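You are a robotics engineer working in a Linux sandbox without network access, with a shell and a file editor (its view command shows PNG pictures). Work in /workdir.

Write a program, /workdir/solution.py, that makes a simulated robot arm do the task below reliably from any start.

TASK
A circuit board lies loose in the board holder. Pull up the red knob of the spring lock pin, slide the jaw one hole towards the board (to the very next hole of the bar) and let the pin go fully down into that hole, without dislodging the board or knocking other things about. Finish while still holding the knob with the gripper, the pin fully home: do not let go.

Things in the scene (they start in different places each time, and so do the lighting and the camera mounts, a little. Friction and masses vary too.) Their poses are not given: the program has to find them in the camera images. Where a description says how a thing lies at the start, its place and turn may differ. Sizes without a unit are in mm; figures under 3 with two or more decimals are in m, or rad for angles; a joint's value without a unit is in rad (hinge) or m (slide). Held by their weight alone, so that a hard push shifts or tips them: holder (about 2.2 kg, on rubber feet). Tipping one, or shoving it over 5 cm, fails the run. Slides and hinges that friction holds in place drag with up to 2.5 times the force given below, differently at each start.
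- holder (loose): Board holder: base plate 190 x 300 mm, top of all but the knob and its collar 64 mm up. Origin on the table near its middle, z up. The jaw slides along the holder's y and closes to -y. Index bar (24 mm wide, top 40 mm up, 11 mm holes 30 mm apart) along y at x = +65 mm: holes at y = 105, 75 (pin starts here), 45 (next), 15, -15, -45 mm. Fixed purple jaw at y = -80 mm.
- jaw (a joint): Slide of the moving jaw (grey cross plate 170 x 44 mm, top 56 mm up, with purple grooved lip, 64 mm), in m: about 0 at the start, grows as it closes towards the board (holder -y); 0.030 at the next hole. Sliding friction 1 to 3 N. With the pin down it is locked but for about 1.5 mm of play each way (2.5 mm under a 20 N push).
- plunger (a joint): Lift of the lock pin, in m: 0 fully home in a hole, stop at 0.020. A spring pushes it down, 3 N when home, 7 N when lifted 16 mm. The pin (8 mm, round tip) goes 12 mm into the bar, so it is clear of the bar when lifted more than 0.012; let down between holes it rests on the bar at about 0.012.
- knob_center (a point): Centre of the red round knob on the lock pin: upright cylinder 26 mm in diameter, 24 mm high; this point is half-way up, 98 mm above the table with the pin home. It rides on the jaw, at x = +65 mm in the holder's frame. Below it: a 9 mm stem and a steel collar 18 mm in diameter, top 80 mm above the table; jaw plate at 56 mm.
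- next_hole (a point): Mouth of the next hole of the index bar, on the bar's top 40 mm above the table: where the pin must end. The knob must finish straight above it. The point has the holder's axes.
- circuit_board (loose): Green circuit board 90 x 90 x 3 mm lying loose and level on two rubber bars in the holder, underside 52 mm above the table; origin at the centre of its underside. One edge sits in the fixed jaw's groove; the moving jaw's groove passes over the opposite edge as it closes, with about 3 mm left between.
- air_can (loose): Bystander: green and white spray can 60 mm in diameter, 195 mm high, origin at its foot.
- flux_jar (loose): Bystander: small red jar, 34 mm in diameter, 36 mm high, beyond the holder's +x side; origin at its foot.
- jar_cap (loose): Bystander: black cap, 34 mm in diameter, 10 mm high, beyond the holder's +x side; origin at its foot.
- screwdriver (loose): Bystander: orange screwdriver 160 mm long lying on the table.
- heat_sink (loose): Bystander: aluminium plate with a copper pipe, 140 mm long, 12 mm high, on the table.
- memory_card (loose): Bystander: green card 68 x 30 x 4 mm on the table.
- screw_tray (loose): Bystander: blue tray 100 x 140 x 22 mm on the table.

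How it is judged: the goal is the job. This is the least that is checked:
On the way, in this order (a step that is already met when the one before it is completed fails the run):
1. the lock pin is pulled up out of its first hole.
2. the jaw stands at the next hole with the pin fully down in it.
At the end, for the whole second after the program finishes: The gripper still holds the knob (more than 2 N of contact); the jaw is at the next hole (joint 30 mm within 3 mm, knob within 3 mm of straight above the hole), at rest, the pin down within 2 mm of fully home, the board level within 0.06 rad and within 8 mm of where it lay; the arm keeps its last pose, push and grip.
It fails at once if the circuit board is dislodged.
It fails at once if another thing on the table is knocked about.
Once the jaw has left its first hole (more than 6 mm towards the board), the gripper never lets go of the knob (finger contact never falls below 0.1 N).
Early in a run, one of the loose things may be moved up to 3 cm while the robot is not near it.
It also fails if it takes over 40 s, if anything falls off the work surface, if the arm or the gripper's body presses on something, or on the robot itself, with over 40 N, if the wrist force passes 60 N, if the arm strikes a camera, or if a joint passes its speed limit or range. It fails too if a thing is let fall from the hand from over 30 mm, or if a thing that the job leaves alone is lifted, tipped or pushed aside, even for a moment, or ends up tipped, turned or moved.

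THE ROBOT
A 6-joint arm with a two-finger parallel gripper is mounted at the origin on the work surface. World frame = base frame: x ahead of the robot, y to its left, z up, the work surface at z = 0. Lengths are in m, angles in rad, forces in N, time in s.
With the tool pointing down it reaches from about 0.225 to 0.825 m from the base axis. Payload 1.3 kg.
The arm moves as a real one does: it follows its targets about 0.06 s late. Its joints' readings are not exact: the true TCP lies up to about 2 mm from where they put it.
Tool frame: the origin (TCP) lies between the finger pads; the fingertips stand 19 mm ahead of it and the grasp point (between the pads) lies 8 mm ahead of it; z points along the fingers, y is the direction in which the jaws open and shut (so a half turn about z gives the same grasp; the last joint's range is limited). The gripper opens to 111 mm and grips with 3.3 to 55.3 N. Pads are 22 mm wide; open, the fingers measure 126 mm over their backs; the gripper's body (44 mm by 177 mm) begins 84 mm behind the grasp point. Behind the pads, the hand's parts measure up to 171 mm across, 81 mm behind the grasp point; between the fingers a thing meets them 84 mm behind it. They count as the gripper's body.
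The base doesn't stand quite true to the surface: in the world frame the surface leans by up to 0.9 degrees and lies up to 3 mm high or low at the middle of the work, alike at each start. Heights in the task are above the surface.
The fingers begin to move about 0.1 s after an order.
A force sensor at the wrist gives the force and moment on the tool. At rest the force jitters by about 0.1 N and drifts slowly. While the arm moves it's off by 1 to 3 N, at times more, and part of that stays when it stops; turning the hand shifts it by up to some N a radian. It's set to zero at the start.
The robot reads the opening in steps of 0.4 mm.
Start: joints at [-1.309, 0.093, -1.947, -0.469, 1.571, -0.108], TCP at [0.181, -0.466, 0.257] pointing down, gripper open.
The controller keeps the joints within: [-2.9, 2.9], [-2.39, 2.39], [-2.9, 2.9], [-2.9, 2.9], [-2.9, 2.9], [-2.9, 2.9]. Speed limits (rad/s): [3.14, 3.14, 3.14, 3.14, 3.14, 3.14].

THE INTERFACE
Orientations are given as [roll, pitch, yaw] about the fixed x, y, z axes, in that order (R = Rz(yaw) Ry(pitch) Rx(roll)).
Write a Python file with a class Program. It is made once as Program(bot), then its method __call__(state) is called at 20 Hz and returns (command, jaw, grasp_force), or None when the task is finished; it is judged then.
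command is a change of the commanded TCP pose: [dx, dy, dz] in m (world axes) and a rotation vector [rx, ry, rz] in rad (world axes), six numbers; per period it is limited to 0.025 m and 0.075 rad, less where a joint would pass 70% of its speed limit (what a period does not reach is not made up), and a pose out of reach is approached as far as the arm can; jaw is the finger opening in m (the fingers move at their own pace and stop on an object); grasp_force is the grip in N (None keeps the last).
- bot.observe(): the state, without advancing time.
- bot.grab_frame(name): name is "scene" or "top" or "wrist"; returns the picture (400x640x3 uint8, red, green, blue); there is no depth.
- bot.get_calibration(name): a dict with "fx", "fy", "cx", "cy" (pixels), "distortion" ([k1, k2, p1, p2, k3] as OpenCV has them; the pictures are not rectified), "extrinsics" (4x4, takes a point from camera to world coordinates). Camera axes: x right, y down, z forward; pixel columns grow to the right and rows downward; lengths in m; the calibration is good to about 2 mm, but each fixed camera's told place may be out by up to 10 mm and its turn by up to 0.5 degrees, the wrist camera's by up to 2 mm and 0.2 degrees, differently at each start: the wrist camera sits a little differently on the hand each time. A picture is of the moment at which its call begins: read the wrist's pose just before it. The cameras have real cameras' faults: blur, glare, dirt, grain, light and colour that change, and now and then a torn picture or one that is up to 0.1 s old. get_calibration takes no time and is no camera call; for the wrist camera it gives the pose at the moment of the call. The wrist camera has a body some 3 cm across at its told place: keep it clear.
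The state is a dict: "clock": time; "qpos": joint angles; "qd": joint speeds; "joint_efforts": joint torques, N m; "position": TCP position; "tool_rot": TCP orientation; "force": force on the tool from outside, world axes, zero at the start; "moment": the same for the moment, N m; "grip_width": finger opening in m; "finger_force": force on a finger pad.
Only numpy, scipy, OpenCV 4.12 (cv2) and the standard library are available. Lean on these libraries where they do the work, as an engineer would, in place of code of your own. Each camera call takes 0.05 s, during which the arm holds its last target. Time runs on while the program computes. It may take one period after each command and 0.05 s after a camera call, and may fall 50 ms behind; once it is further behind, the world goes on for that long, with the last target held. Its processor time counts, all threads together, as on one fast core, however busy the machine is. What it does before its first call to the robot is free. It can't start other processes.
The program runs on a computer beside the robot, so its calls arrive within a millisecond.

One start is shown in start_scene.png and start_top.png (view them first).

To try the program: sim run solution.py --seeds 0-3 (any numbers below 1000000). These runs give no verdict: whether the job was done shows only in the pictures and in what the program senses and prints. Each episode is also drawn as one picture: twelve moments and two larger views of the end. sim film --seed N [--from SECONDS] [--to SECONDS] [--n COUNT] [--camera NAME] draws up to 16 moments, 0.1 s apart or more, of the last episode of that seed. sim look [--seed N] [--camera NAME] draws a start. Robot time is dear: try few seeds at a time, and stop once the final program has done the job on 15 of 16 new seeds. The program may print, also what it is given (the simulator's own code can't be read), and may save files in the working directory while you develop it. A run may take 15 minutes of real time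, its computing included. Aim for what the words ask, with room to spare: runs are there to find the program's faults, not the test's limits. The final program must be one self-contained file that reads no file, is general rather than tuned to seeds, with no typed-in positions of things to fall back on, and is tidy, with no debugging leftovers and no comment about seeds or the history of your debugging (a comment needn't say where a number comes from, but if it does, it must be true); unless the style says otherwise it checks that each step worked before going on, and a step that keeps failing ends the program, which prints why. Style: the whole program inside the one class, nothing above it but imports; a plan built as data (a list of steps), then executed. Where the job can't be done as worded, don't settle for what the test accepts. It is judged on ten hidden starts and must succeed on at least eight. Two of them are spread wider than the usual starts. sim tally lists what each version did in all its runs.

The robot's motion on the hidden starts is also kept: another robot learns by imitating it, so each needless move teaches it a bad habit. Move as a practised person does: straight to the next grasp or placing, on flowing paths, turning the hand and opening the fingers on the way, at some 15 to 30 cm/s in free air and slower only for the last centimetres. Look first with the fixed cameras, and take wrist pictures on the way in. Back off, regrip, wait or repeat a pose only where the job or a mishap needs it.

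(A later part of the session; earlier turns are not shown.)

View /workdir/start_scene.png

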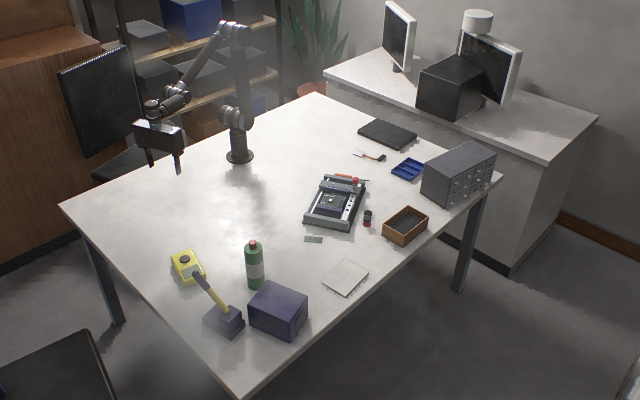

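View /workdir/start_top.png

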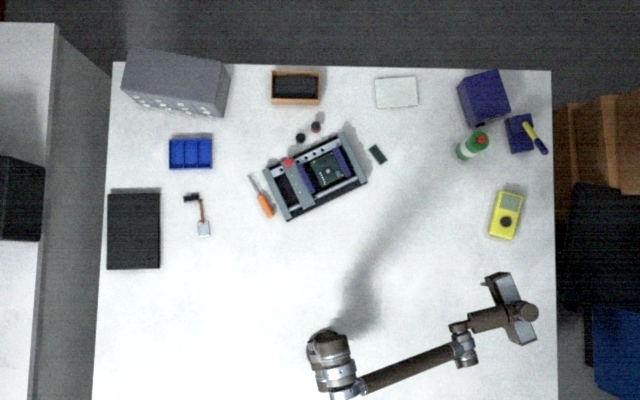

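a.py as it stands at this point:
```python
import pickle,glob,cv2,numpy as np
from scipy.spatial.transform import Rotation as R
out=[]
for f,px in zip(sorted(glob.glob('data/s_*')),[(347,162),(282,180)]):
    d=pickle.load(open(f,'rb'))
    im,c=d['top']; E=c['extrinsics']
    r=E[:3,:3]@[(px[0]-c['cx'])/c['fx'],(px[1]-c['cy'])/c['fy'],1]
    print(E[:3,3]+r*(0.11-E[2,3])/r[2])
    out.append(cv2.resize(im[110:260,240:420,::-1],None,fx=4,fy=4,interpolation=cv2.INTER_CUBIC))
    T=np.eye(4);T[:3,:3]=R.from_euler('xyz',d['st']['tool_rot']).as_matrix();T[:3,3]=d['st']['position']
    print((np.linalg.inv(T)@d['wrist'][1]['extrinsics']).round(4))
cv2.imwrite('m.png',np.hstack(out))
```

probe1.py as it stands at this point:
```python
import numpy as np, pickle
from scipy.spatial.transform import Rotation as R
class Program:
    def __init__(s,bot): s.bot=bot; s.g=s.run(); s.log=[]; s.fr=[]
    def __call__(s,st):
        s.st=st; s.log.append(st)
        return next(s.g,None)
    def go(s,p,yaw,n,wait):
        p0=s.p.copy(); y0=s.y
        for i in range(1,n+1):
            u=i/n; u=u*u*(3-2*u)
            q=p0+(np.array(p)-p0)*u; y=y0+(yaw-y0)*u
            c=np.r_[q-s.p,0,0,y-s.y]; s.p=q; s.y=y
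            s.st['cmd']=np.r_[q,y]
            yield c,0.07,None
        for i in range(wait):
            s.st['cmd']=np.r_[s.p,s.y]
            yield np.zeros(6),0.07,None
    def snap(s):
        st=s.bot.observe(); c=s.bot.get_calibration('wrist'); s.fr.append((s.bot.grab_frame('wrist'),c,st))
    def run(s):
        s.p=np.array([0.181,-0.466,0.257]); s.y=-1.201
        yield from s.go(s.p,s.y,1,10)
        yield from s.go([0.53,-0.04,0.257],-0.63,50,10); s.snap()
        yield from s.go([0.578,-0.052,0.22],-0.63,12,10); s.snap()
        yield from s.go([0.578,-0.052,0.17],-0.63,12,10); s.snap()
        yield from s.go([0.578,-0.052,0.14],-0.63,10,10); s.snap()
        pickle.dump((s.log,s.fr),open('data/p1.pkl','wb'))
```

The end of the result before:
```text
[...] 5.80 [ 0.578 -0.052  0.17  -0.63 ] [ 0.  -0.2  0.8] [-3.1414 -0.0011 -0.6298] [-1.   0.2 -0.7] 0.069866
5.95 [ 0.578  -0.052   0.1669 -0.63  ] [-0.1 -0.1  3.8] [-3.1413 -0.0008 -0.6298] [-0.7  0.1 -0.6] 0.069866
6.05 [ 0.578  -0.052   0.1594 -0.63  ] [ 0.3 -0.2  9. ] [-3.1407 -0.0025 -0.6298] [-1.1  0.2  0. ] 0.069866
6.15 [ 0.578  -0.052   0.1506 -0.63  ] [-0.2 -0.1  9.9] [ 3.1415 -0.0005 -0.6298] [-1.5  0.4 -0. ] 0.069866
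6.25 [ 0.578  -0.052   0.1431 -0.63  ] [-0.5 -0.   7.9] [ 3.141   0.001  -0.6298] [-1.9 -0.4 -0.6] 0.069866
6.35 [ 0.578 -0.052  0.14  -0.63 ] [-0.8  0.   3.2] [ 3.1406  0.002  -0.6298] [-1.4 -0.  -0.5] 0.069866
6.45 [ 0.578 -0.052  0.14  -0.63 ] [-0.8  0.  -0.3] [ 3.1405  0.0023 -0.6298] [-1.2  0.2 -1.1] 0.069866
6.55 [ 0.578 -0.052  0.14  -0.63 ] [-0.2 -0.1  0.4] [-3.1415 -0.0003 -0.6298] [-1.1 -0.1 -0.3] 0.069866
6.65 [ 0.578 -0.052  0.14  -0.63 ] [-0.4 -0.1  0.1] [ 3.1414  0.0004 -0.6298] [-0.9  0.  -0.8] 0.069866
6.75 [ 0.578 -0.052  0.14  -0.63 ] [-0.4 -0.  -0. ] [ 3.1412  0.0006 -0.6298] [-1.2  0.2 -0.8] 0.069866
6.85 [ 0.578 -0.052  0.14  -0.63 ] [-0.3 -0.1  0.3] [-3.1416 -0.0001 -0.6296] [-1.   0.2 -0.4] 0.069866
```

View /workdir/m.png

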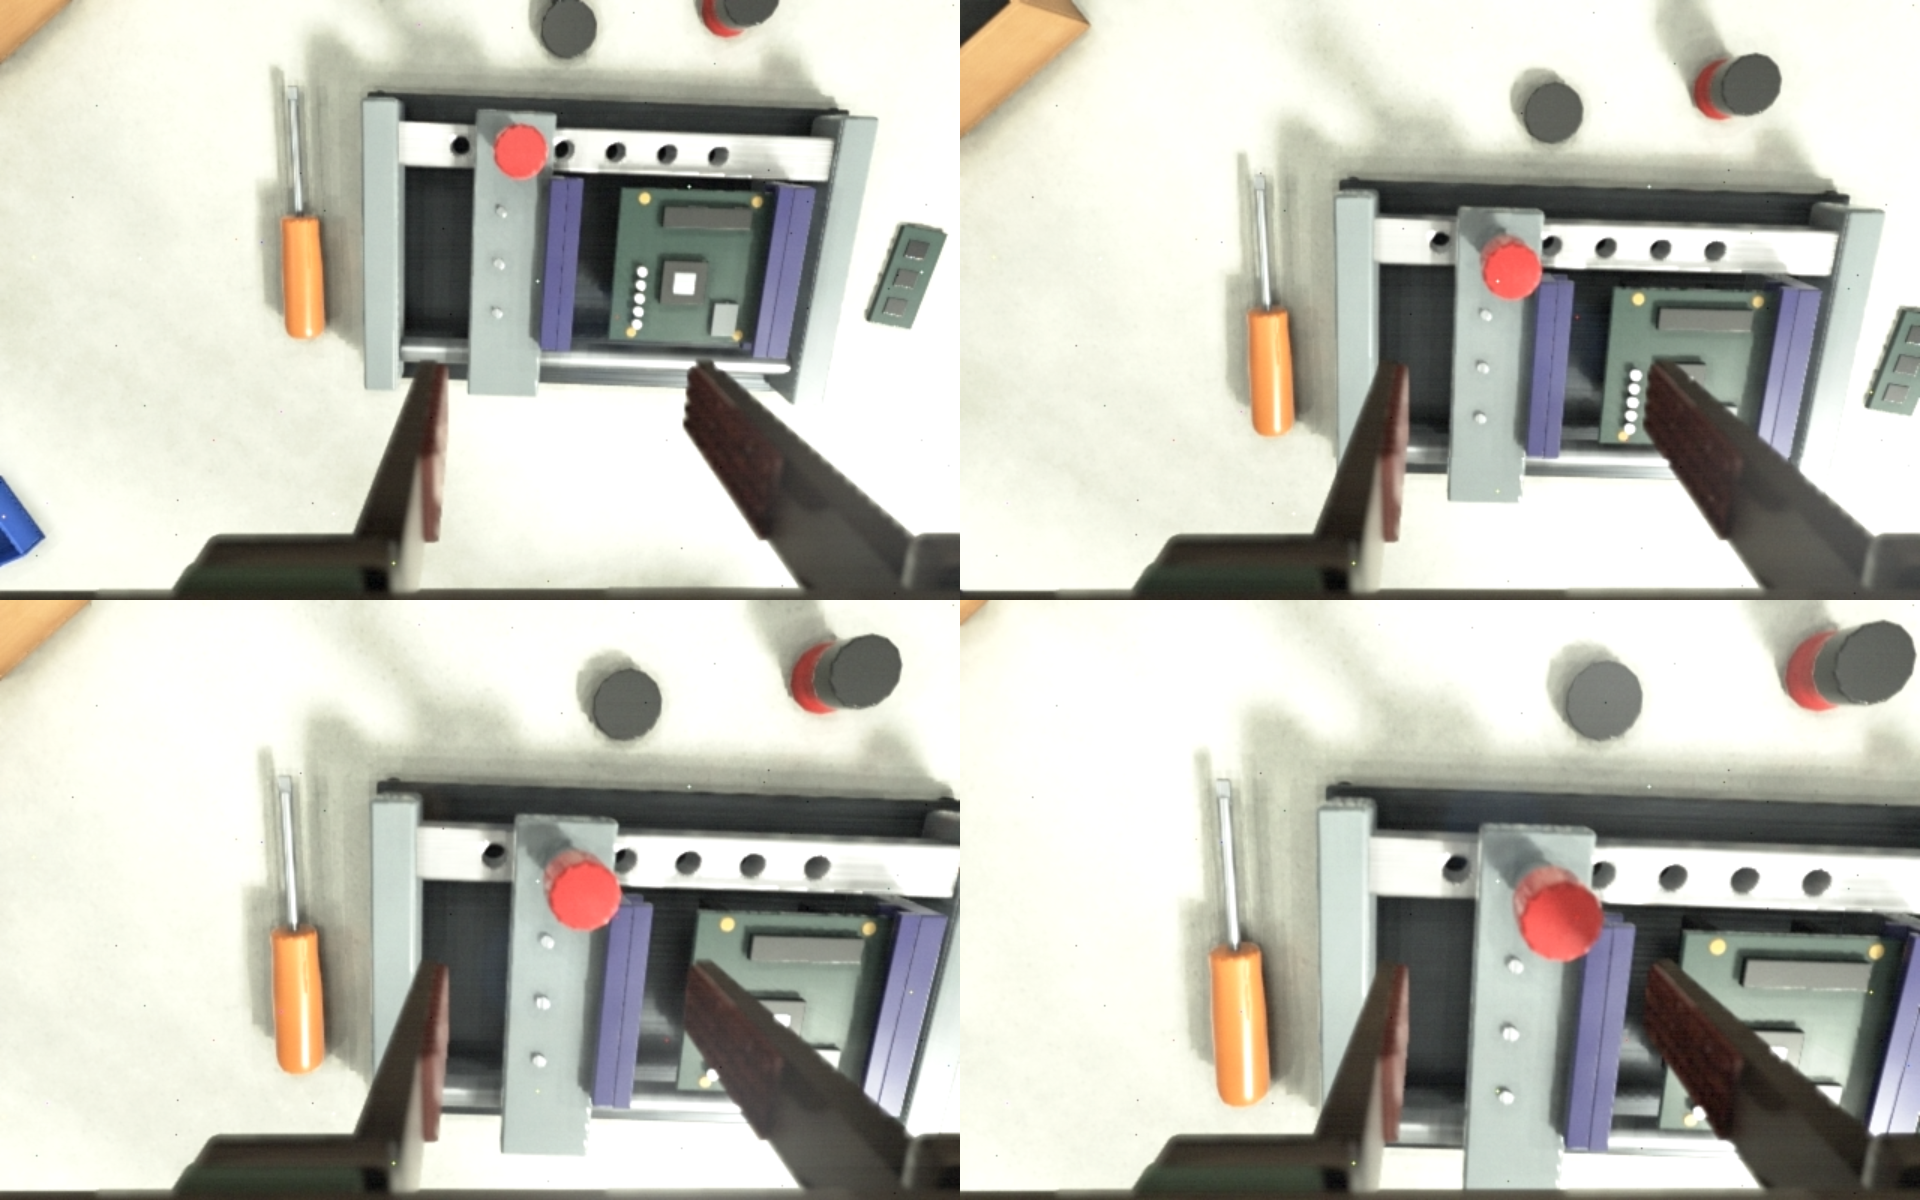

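```bash
cd /workdir; cat > a.py <<'E'
import pickle,glob,cv2,numpy as np
from scipy.spatial.transform import Rotation as R
from scipy.optimize import least_squares
L,F=pickle.load(open('data/p1.pkl','rb'))
def proj(P,c):
    E=c['extrinsics']; q=(P-E[:3,3])@E[:3,:3]
    return np.stack([q[...,0]/q[...,2]*c['fx']+c['cx'],q[...,1]/q[...,2]*c['fy']+c['cy']],-1)
def W(p,P): return P@R.from_euler('z',p[3]).as_matrix().T+p[:3]
H=np.array([[.065,y,.04] for y in (.105,.015,-.015,-.045)]+[[.065,.075,.11]])
px=(np.array([[460,145],[615,152],[667,154],[718,156],[520,152]])+.5)/1.5-.5
p=least_squares(lambda p:(proj(W(p,H),F[0][1])-px).ravel(),[.5,-.1,0,-.6]);print(p.x,p.fun);p=p.x
o=[]
for z in (.056,.064):
    y,x=np.meshgrid(np.arange(180,-180,-.4),np.arange(120,-120,-.4))
    uv=proj(W(p,np.stack([x/1e3,y/1e3,x*0+z],-1)),F[0][1]).astype('f4')
    im=cv2.remap(F[0][0][...,::-1].copy(),uv[...,0],uv[...,1],cv2.INTER_CUBIC)
    for v in range(-160,180,20):
        u=int((180-v)/.4); cv2.line(im,(u,0),(u,600),(0,200,255),1) if v%40==0 else 0; cv2.putText(im,str(v),(u-12,12),0,.4,(0,0,255))
    for v in range(-100,120,20):
        u=int((120-v)/.4); cv2.line(im,(0,u),(900,u),(0,200,255),1) if v%40==0 else 0; cv2.putText(im,str(v),(0,u+4),0,.4,(0,0,255))
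    o.append(im)
cv2.imwrite('m.png',np.vstack(o))
E
python3 a.py
```

View /workdir/m.png

```text
[ 0.48728409 -0.09167877  0.00194757 -0.67046301] [ 0.0979341  -0.05554727  0.15154335 -0.20674458 -0.18200991 -0.04056436
  0.08680555  0.12280762 -0.12469513  0.14554237]
```

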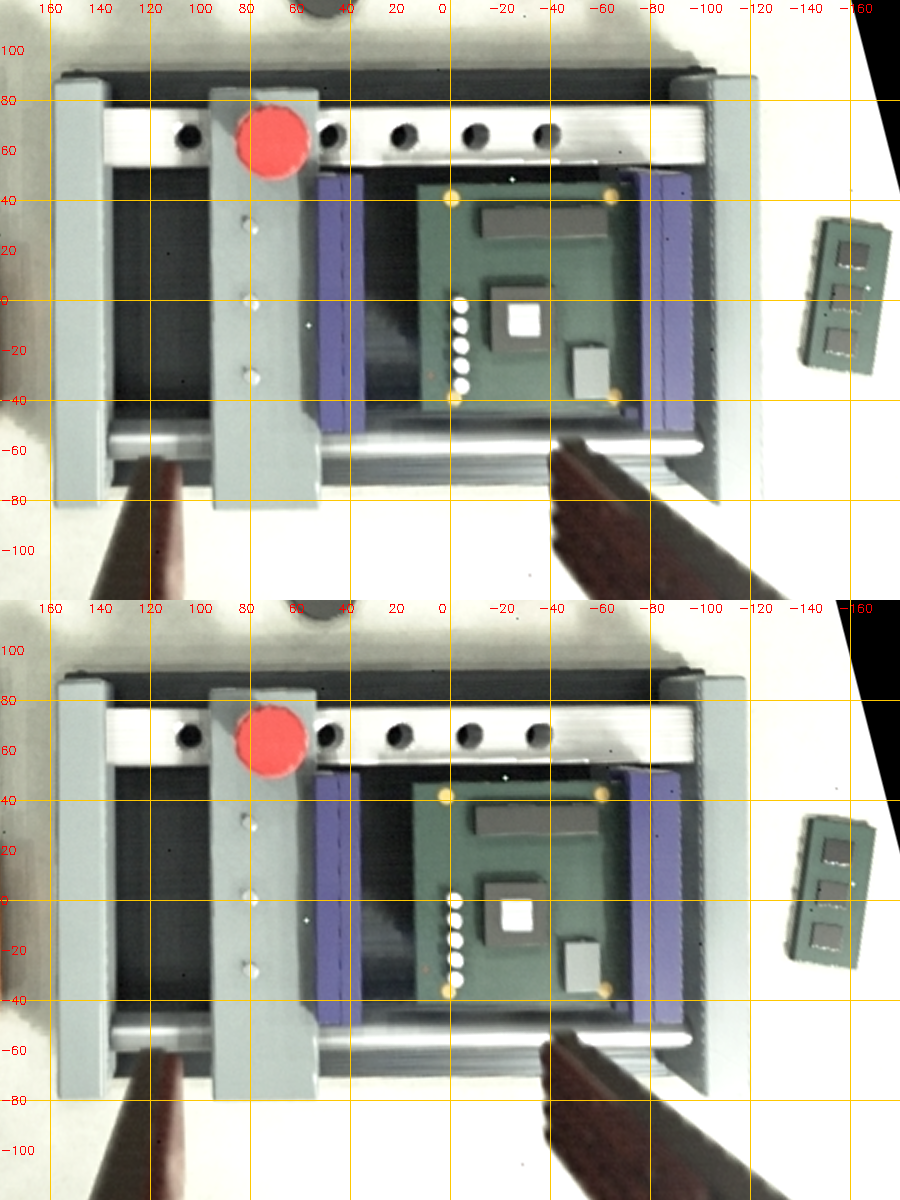

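```bash
cd /workdir; cat > solution.py <<'E'
import cv2
import numpy as np
from scipy.optimize import least_squares
from scipy.spatial.transform import Rotation


class Program:
    """Pulls the holder's lock pin, slides the jaw one hole and seats the pin again.

    A holder pose is (x, y, z, yaw): the knob's centre with the pin home, and the holder's turn.
    Model points have the holder's axes and that centre as their origin.
    """

    PERIOD = 0.05
    ARM_LAG = 0.06
    START_TARGET = (0.181, -0.466, 0.257)
    GRASP_AHEAD = 0.008
    OPENING = 0.060
    GRIP_FORCE = 35.0

    KNOB_MM = np.array([65.0, 75.0, 98.0])
    KNOB_RADIUS = 0.013
    KNOB_HALF_HEIGHT = 0.012
    HOLE_RADIUS = 0.0055
    HOLE_PITCH = 0.030
    OPEN_HOLES_MM = (105, 15, -15, -45)
    PIN_DEPTH = 0.012
    LIFT = 0.016

    # The holder from above, in painting order: x range, y range, height (mm), colour.
    FACES = (
        ((-110, 110), (-140, 180), 0, (190, 190, 190)),
        ((-95, 95), (-125, 160), 15, (35, 35, 35)),
        ((-65, -53), (-100, 138), 38, (130, 130, 130)),
        ((53, 77), (-100, 138), 40, (170, 170, 170)),
        ((-88, 88), (138, 158), 58, (135, 140, 145)),
        ((-88, 88), (-118, -98), 58, (135, 140, 145)),
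        ((-45, 45), (-78, 12), 55, (45, 80, 62)),
        ((-85, 85), (53, 97), 56, (135, 140, 145)),
        ((-50, 50), (36, 53), 64, (75, 65, 130)),
        ((-50, 50), (-92, -72), 64, (75, 65, 130)),
        ((54, 76), (64, 86), 110, (210, 50, 50)),
    )
    MIN_LIKENESS = 0.45

    def __init__(self, bot):
        cv2.setNumThreads(1)
        self.bot = bot
        self.face_points, self.face_features = self.face_model()
        self.state = None
        self.holder = None
        self.sightings = []
        self.target = np.array(self.START_TARGET)
        self.target_yaw = None
        self.history = []
        self.jaw, self.grip = self.OPENING, self.GRIP_FORCE
        self.force_zero = np.zeros(3)
        self.home = None
        # Each step is a generator of commands that returns None, or what went wrong.
        # Columns: name, step, tries, what to do before trying again.
        self.plan = [
            ("find the holder", self.find_holder, 4, None),
            ("take the knob", self.take_knob, 3, self.back_off),
            ("pull the pin up", self.pull_pin, 2, self.retake_knob),
            ("slide the jaw", self.slide_jaw, 2, None),
            ("seat the pin", self.seat_pin, 4, self.shift_pin),
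        ]
        self.commands = self.execute()

    def __call__(self, state):
        self.state = state
        return next(self.commands, None)

    def execute(self):
        self.target_yaw = self.state["tool_rot"][2]
        for name, step, tries, recover in self.plan:
            for attempt in range(1, tries + 1):
                fault = yield from step()
                if fault is None:
                    break
                print(f"{name}, try {attempt} of {tries}: {fault}")
                if attempt == tries:
                    print(f"Stopped: could not {name}.")
                    return
                if recover:
                    yield from recover()
        print("Done: the pin is home in the next hole and the knob is still held.")

    # ---- Vision ----

    @staticmethod
    def features(rgb):
        """Brightness, red against green, and blue against yellow."""
        r, g, b = np.moveaxis(rgb, -1, 0)
        total = r + g + b + 40
        return np.stack([np.sqrt(total), (r - g) / total, (b - (r + g) / 2) / total], -1)

    @staticmethod
    def redness(rgb):
        r, g, b = np.moveaxis(rgb, -1, 0)
        return (r - np.maximum(g, b)) / (r + g + b + 40)

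    def face_model(self):
        x, y = np.meshgrid(np.arange(-104, 110, 9.0), np.arange(-134, 180, 9.0))
        points = np.column_stack([x.ravel(), y.ravel(), np.zeros(x.size)])
        colours = np.zeros_like(points)
        for (x0, x1), (y0, y1), height, colour in self.FACES:
            inside = np.all((points[:, :2] >= (x0, y0)) & (points[:, :2] <= (x1, y1)), axis=1)
            points[inside, 2], colours[inside] = height, colour
        return (points - self.KNOB_MM) / 1000, self.features(colours)

    @staticmethod
    def axes(yaw):
        c, s = np.cos(yaw), np.sin(yaw)
        return np.array([[c, -s, 0], [s, c, 0], [0, 0, 1]])

    def place(self, points, pose):
        return points @ self.axes(pose[3]).T + pose[:3]

    @staticmethod
    def project(points, camera):
        pose = camera["extrinsics"]
        local = (points - pose[:3, 3]) @ pose[:3, :3]
        depth = np.maximum(local[..., 2:], 1e-3)
        return local[..., :2] / depth * (camera["fx"], camera["fy"]) + (camera["cx"], camera["cy"])

    def sample(self, image, camera, points):
        """The image's values at a 2D array of world points; NaN outside the picture."""
        pixels = self.project(points, camera).astype(np.float32)
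        return cv2.remap(image, pixels, None, cv2.INTER_LINEAR, borderValue=(np.nan,) * 3)

    def photograph(self, name):
        camera = self.bot.get_calibration(name)
        image = self.bot.grab_frame(name)
        if np.any(camera["distortion"]):
            matrix = np.array([[camera["fx"], 0, camera["cx"]], [0, camera["fy"], camera["cy"]], [0, 0, 1]])
            image = cv2.undistort(image, matrix, np.asarray(camera["distortion"]))
        return cv2.GaussianBlur(image.astype(np.float32), (0, 0), 0.8), camera

    def red_spots(self, image, camera, centre, reach, count):
        """The most knob-like red spots within reach of centre, as knob centres."""
        cell = 0.002
        steps = np.arange(-reach, reach, cell)
        x, y = np.meshgrid(centre[0] + steps, centre[1] + steps)
        tops = np.stack([x, y, np.full_like(x, centre[2] + self.KNOB_HALF_HEIGHT)], -1)
        red = np.nan_to_num(self.sample(self.redness(image), camera, tops)).clip(0)
        spot = cv2.GaussianBlur(red, (0, 0), 0.007 / cell) - cv2.GaussianBlur(red, (0, 0), 0.014 / cell)
        peaks = (spot == cv2.dilate(spot, np.ones((11, 11)))) & (spot > 0)
        return tops[peaks][np.argsort(-spot[peaks])[:count]] - (0, 0, self.KNOB_HALF_HEIGHT)

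    def match_holder(self, image, camera, knobs, yaws):
        """The likeness and pose of the best match of the painted model over these knobs and turns."""
        turned = np.stack([self.face_points @ self.axes(yaw).T for yaw in yaws])
        best = (0.0, None)
        for knob in knobs:
            seen = self.features(self.sample(image, camera, turned + knob))
            valid = np.isfinite(seen)
            count = valid.sum(1, keepdims=True).clip(1)
            a, b = (np.where(valid, f, 0) for f in (seen, self.face_features))
            a, b = ((f - f.sum(1, keepdims=True) / count) * valid for f in (a, b))
            correlation = (a * b).sum(1) / np.sqrt((a * a).sum(1) * (b * b).sum(1) + 1e-12)
            likeness = correlation.mean(1) * (valid.mean((1, 2)) > 0.4)
            if likeness.max() > best[0]:
                best = (likeness.max(), np.append(knob, yaws[likeness.argmax()]))
        return best

    def edge_model(self, camera, pose):
        """Edge points, their normals (to the darker or less red side) and which are the knob's."""
        angles = np.linspace(0, 2 * np.pi, 16, endpoint=False)
        ring = np.column_stack([np.cos(angles), np.sin(angles), np.zeros(16)])
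        points, normals = [], []
        for y in self.OPEN_HOLES_MM:
            points.append(((65, y, 40) - self.KNOB_MM) / 1000 + self.HOLE_RADIUS * ring)
            normals.append(-ring)
        bar_edge = np.array([(53, y, 40) for y in (*range(-55, 25, 8), 108, 116, 124)])
        points.append((bar_edge - self.KNOB_MM) / 1000)
        normals.append(np.tile((-1, 0, 0), (len(bar_edge), 1)))
        # The knob's outline is its top rim, but its bottom rim where the side faces the camera.
        eye = (camera["extrinsics"][:3, 3] - pose[:3]) @ self.axes(pose[3])
        rim = self.KNOB_RADIUS * ring
        rim[:, 2] = np.where(ring @ eye > self.KNOB_RADIUS, -1, 1) * self.KNOB_HALF_HEIGHT
        points, normals = np.vstack(points + [rim]), np.vstack(normals + [ring])
        return points, normals, np.arange(len(points)) >= len(points) - len(rim)

    def fit_edges(self, image, camera, pose):
        """Refines a pose on the holes, the bar and the knob; also gives the share of edges that fit."""
        bright, red = np.sqrt(image.sum(2)), self.redness(image)
        points, normals, on_knob = self.edge_model(camera, pose)
        for reach in (0.006, 0.004, 0.002):
            offsets = np.linspace(-reach, reach, 41)
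            rays = self.place(points[:, None] + offsets[:, None] * normals[:, None], pose)
            profiles = np.where(on_knob[:, None], self.sample(red, camera, rays), self.sample(bright, camera, rays))
            drop = np.nan_to_num(profiles[:, :-4] - profiles[:, 4:])
            found = self.project(rays[np.arange(len(rays)), drop.argmax(1) + 2], camera)
            across = self.project(rays[:, -1], camera) - self.project(rays[:, 0], camera)
            across /= np.linalg.norm(across, axis=1, keepdims=True)
            usable = drop.max(1) > 0

            def misses(trial):
                return ((self.project(self.place(points, trial), camera) - found) * across).sum(1) * usable

            pose = least_squares(misses, pose, loss="soft_l1", f_scale=0.5, x_scale=(1, 1, 3, 10), max_nfev=8).x
        return pose, np.mean(usable & (np.abs(misses(pose)) < 1.2))

    def look_closely(self):
        """Takes a wrist picture and, if the holder is clear in it, updates the holder's pose."""
        image, camera = self.photograph("wrist")
        knobs = self.red_spots(image, camera, self.holder, 0.07, 2)
        likeness, pose = self.match_holder(image, camera, knobs, self.holder[3] + np.radians(np.arange(-24, 25, 2)))
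        if likeness < self.MIN_LIKENESS:
            return
        pose, share = self.fit_edges(image, camera, pose)
        if share > 0.55 and abs(pose[2] - self.KNOB_MM[2] / 1000) < 0.012:
            self.sightings.append(pose)
            self.holder = np.median(self.sightings[-3:], axis=0)
E
for s in $(seq 8 47); do sim look --seed $s --camera top; done | tail -1; for s in $(seq 0 11); do sim look --seed $s --camera scene; done | tail -1
```

```bash
cd /workdir; cat > t.py <<'E'
import pickle,glob,cv2,numpy as np,time
from solution import Program
np.set_printoptions(precision=4,suppress=True,linewidth=200)
P=Program.__new__(Program); P.face_points,P.face_features=P.face_model(); cv2.setNumThreads(1)
d=pickle.load(open(sorted(glob.glob('data/s_*'))[0],'rb'))
pre=lambda im: cv2.GaussianBlur(im.astype('f4'),(0,0),.8)
o=[]
for i in list(range(1,9))+list(range(11,63)):
    cam=d['top' if i<51 else 'scene'][1]
    im=cv2.imread(f'pics/look_{i}.png'); I=pre(im[...,::-1]); t=time.process_time()
    k=P.red_spots(I,cam,(.5,0,.098),.45,8); yaws=np.radians(np.arange(-180,180,5))
    r=[P.match_holder(I,cam,[q],yaws) for q in k]; t=time.process_time()-t
    j=np.argsort([-x[0] for x in r]); print(i,j[0],round(r[j[0]][0],2),round(r[j[1]][0],2),r[j[0]][1],round(t,3))
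    p=r[j[0]][1]; uv=P.project(P.place(np.array([[0,0,.012],[0,-.17,-.05]]),p),cam).astype(int)
    cv2.line(im,tuple(uv[0]),tuple(uv[1]),(0,255,0)); c=uv.mean(0).astype(int); o.append(im[c[1]-60:c[1]+100,c[0]-80:c[0]+80])
cv2.imwrite('m.png',np.vstack([np.hstack(o[i:i+10]) for i in range(0,60,10)]))
L,F=pickle.load(open('data/p1.pkl','rb'))
for im,cam,st in F:
    I=pre(im); t=time.process_time()
    k=P.red_spots(I,cam,(.57,-.05,.098),.07,2); l,p=P.match_holder(I,cam,k,-.6+np.radians(np.arange(-24,25,2)))
    print(l,p,P.fit_edges(I,cam,p),time.process_time()-t)
E
python3 t.py
```

View /workdir/m.png

```text
picture: /workdir/pics/look_50.png
picture: /workdir/pics/look_62.png
```

```text
1 1 0.66 0.23 [ 0.58   -0.052   0.098  -0.6981] 0.087
2 0 0.74 0.28 [0.528  0.16   0.098  0.6109] 0.072
3 0 0.72 0.28 [ 0.538   0.068   0.098  -0.2618] 0.071
4 0 0.68 0.29 [0.558  0.024  0.098  0.1745] 0.072
5 0 0.69 0.28 [ 0.564   0.066   0.098  -0.2618] 0.072
6 0 0.64 0.27 [0.664 0.134 0.098 0.   ] 0.07
7 1 0.68 0.3 [ 0.526 -0.04   0.098  0.   ] 0.072
8 0 0.72 0.27 [ 0.514   0.094   0.098  -0.1745] 0.073
11 0 0.34 0.29 [0.386  0.35   0.098  0.5236] 0.074
12 0 0.68 0.26 [ 0.52   -0.028   0.098   0.3491] 0.075
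13 0 0.64 0.3 [ 0.692   0.03    0.098  -0.0873] 0.074
14 0 0.63 0.29 [ 0.496   0.01    0.098  -0.2618] 0.075
15 0 0.67 0.25 [ 0.588   0.136   0.098  -0.6109] 0.077
16 0 0.65 0.31 [0.648 0.214 0.098 0.   ] 0.075
17 0 0.68 0.29 [ 0.672 -0.06   0.098  0.   ] 0.078
18 0 0.67 0.29 [ 0.594   0.078   0.098  -0.6109] 0.076
19 1 0.68 0.27 [ 0.616  -0.05    0.098  -0.6109] 0.075
20 0 0.65 0.29 [ 0.614  -0.05    0.098  -0.0873] 0.074
21 0 0.64 0.25 [ 0.656  -0.068   0.098  -1.0472] 0.078
22 0 0.72 0.28 [ 0.558   0.074   0.098  -0.4363] 0.077
23 0 0.62 0.31 [ 0.632  -0.052   0.098  -0.1745] 0.077
24 1 0.69 0.28 [ 0.57   -0.086   0.098  -0.9599] 0.076
25 1 0.7 0.31 [ 0.57   -0.026   0.098  -0.1745] 0.074
26 0 0.7 0.27 [ 0.624   0.078   0.098  -0.6981] 0.073
27 0 0.69 0.28 [ 0.628  -0.09    0.098  -0.3491] 0.075
28 0 0.65 0.3 [ 0.652  -0.226   0.098  -0.0873] 0.074
29 0 0.64 0.26 [ 0.566  -0.098   0.098  -0.1745] 0.076
30 0 0.65 0.29 [ 0.618 -0.15   0.098  0.   ] 0.074
31 0 0.68 0.27 [ 0.658   0.04    0.098  -0.3491] 0.075
32 0 0.7 0.29 [ 0.594  -0.066   0.098  -0.2618] 0.073
33 1 0.73 0.29 [0.548 0.078 0.098 0.   ] 0.074
34 0 0.65 0.27 [ 0.634  -0.15    0.098  -0.2618] 0.073
35 0 0.53 0.28 [0.598  0.152  0.098  0.0873] 0.073
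36 0 0.7 0.29 [0.59  0.102 0.098 0.   ] 0.073
37 1 0.69 0.27 [0.602 0.052 0.098 0.   ] 0.074
38 1 0.72 0.3 [ 0.604  -0.028   0.098   0.2618] 0.073
39 0 0.7 0.29 [ 0.528  -0.07    0.098  -0.6109] 0.074
40 0 0.69 0.27 [0.44   0.184  0.098  0.3491] 0.073
41 0 0.73 0.29 [0.578  0.052  0.098  0.0873] 0.074
42 1 0.32 0.32 [0.384  0.278  0.098  1.6581] 0.072
43 0 0.69 0.29 [ 0.526   0.092   0.098  -0.4363] 0.075
44 0 0.69 0.27 [0.592  0.106  0.098  0.0873] 0.076
45 0 0.74 0.28 [0.62   0.038  0.098  0.4363] 0.078
46 0 0.69 0.3 [ 0.562 -0.112  0.098  0.   ] 0.075
47 0 0.69 0.27 [0.538  0.092  0.098  0.4363] 0.074
48 0 0.67 0.28 [0.532  0.108  0.098  0.1745] 0.074
49 0 0.28 0.27 [0.558  0.062  0.098  1.4835] 0.072
50 1 0.39 0.31 [ 0.522   0.114   0.098  -0.5236] 0.075
51 0 0.53 0.25 [ 0.588  -0.068   0.098  -0.6981] 0.075
52 2 0.46 0.44 [0.544  0.138  0.098  0.6981] 0.074
53 0 0.5 0.4 [ 0.528   0.074   0.098  -0.0873] 0.075
54 0 0.48 0.35 [0.548  0.042  0.098  0.0873] 0.076
55 0 0.52 0.36 [ 0.596   0.046   0.098  -0.1745] 0.075
56 4 0.42 0.28 [0.664 0.108 0.098 0.   ] 0.073
57 1 0.49 0.3 [ 0.552  -0.072   0.098   0.0873] 0.076
58 0 0.54 0.41 [0.506 0.122 0.098 0.   ] 0.073
59 1 0.49 0.39 [0.416  0.318  0.098  0.7854] 0.074
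60 1 0.42 0.3 [ 0.544  -0.084   0.098   0.2618] 0.073
61 0 0.53 0.39 [0.658 0.02  0.098 0.   ] 0.075
62 0 0.48 0.37 [ 0.534   0.      0.098  -0.3491] 0.072
0.6636441041088966 [ 0.584  -0.074   0.098  -0.6698] (array([ 0.5841, -0.0736,  0.0983, -0.667 ]), np.float64(0.8279569892473119)) 0.016468340000000303
0.4598538412347364 [ 0.586  -0.074   0.098  -0.7047] (array([ 0.5839, -0.0729,  0.0983, -0.6646]), np.float64(0.8817204301075269)) 0.017762049999999974
0.4364724681790266 [ 0.586  -0.074   0.098  -0.7047] (array([ 0.5842, -0.0731,  0.099 , -0.6648]), np.float64(0.9247311827956989)) 0.01656613999999923
0.3584264509099377 [ 0.586  -0.074   0.098  -0.7047] (array([ 0.5841, -0.0733,  0.0986, -0.6659]), np.float64(0.8602150537634409)) 0.016030880000000636
```

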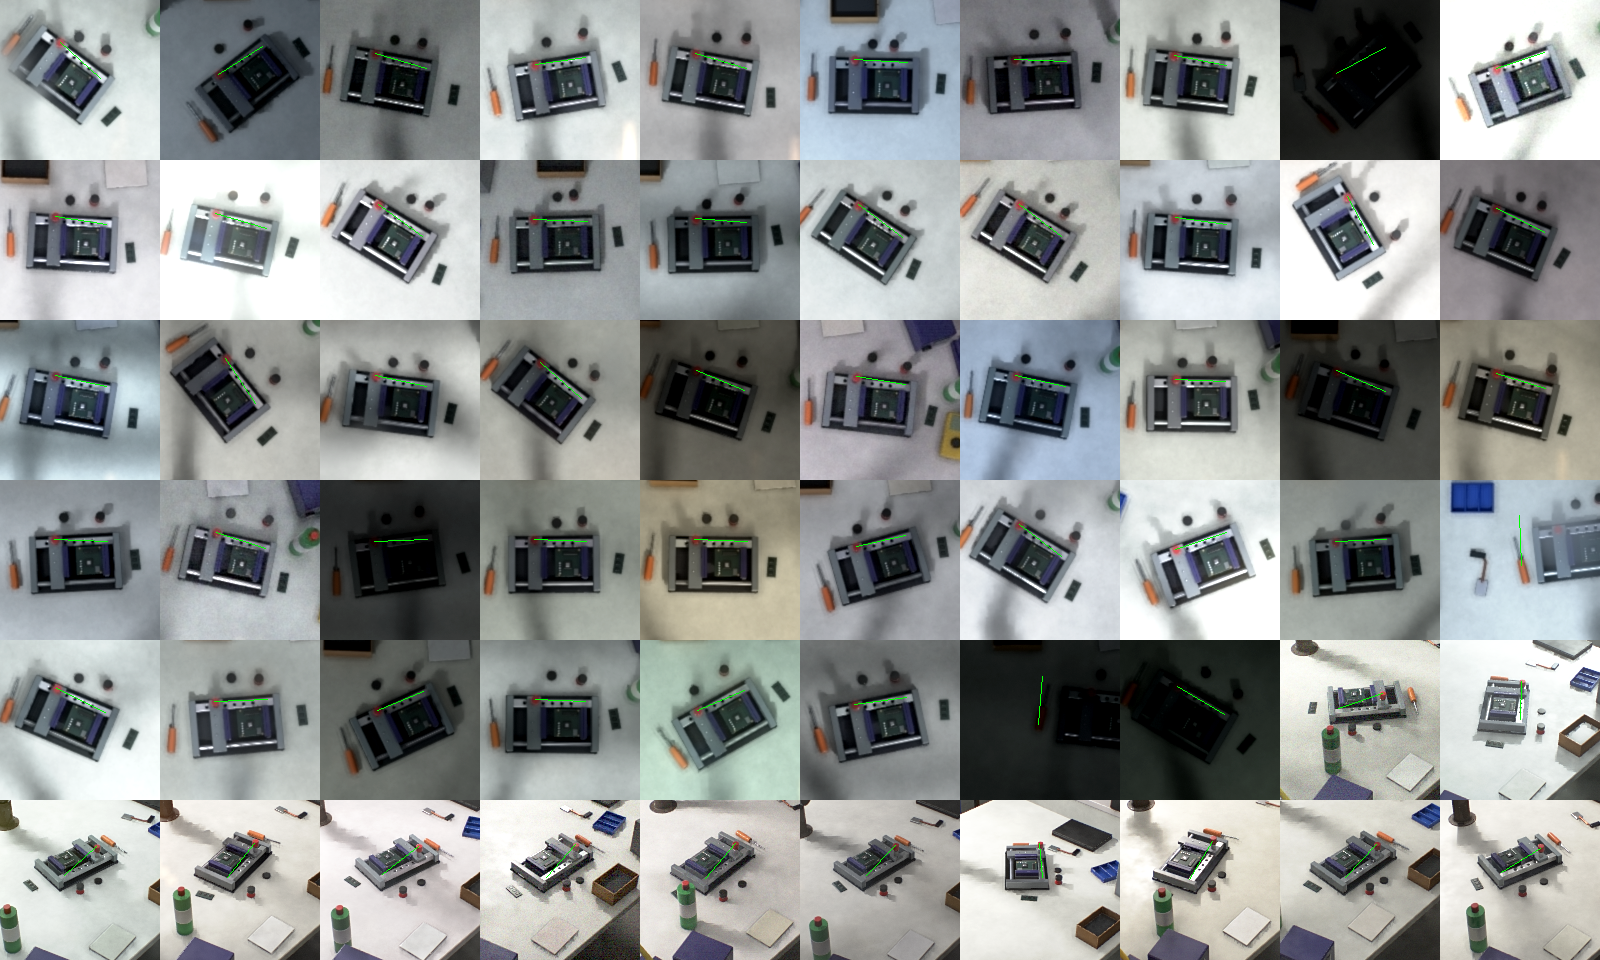

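```bash
cd /workdir; python3 -c "
import cv2,numpy as np
o=[]
for i in (11,42,49,50,35,59):
    im=cv2.imread(f'pics/look_{i}.png')[90:290,200:460].astype('f4'); lo,hi=np.percentile(im,[1,95]); print(i,lo,hi)
    o.append(cv2.resize((((im-lo)/(hi-lo)).clip(0,1)**.6*255).astype('u1'),None,fx=2.3,fy=2.3))
cv2.imwrite('m.png',np.vstack([np.hstack(o[:3]),np.hstack(o[3:])]))"; for s in 8 39 46 47; do sim look --seed $s --camera wrist;sim look --seed $s --camera scene; done;  python3 -c "
import cv2,numpy as np
I=[cv2.imread(f'pics/look_{i}.png') for i in range(63,71)]
cv2.imwrite('m2.png',np.vstack([np.hstack(I[i:i+2]) for i in range(0,8,2)]))"
```

View /workdir/m.png

View /workdir/m2.png

```text
11 0.0 38.0
42 44.0 231.0
49 0.0 32.0
50 0.0 45.0
35 0.0 66.0
59 24.0 254.0
picture: /workdir/pics/look_63.png
picture: /workdir/pics/look_64.png
picture: /workdir/pics/look_65.png
picture: /workdir/pics/look_66.png
picture: /workdir/pics/look_67.png
picture: /workdir/pics/look_68.png
picture: /workdir/pics/look_69.png
picture: /workdir/pics/look_70.png
```

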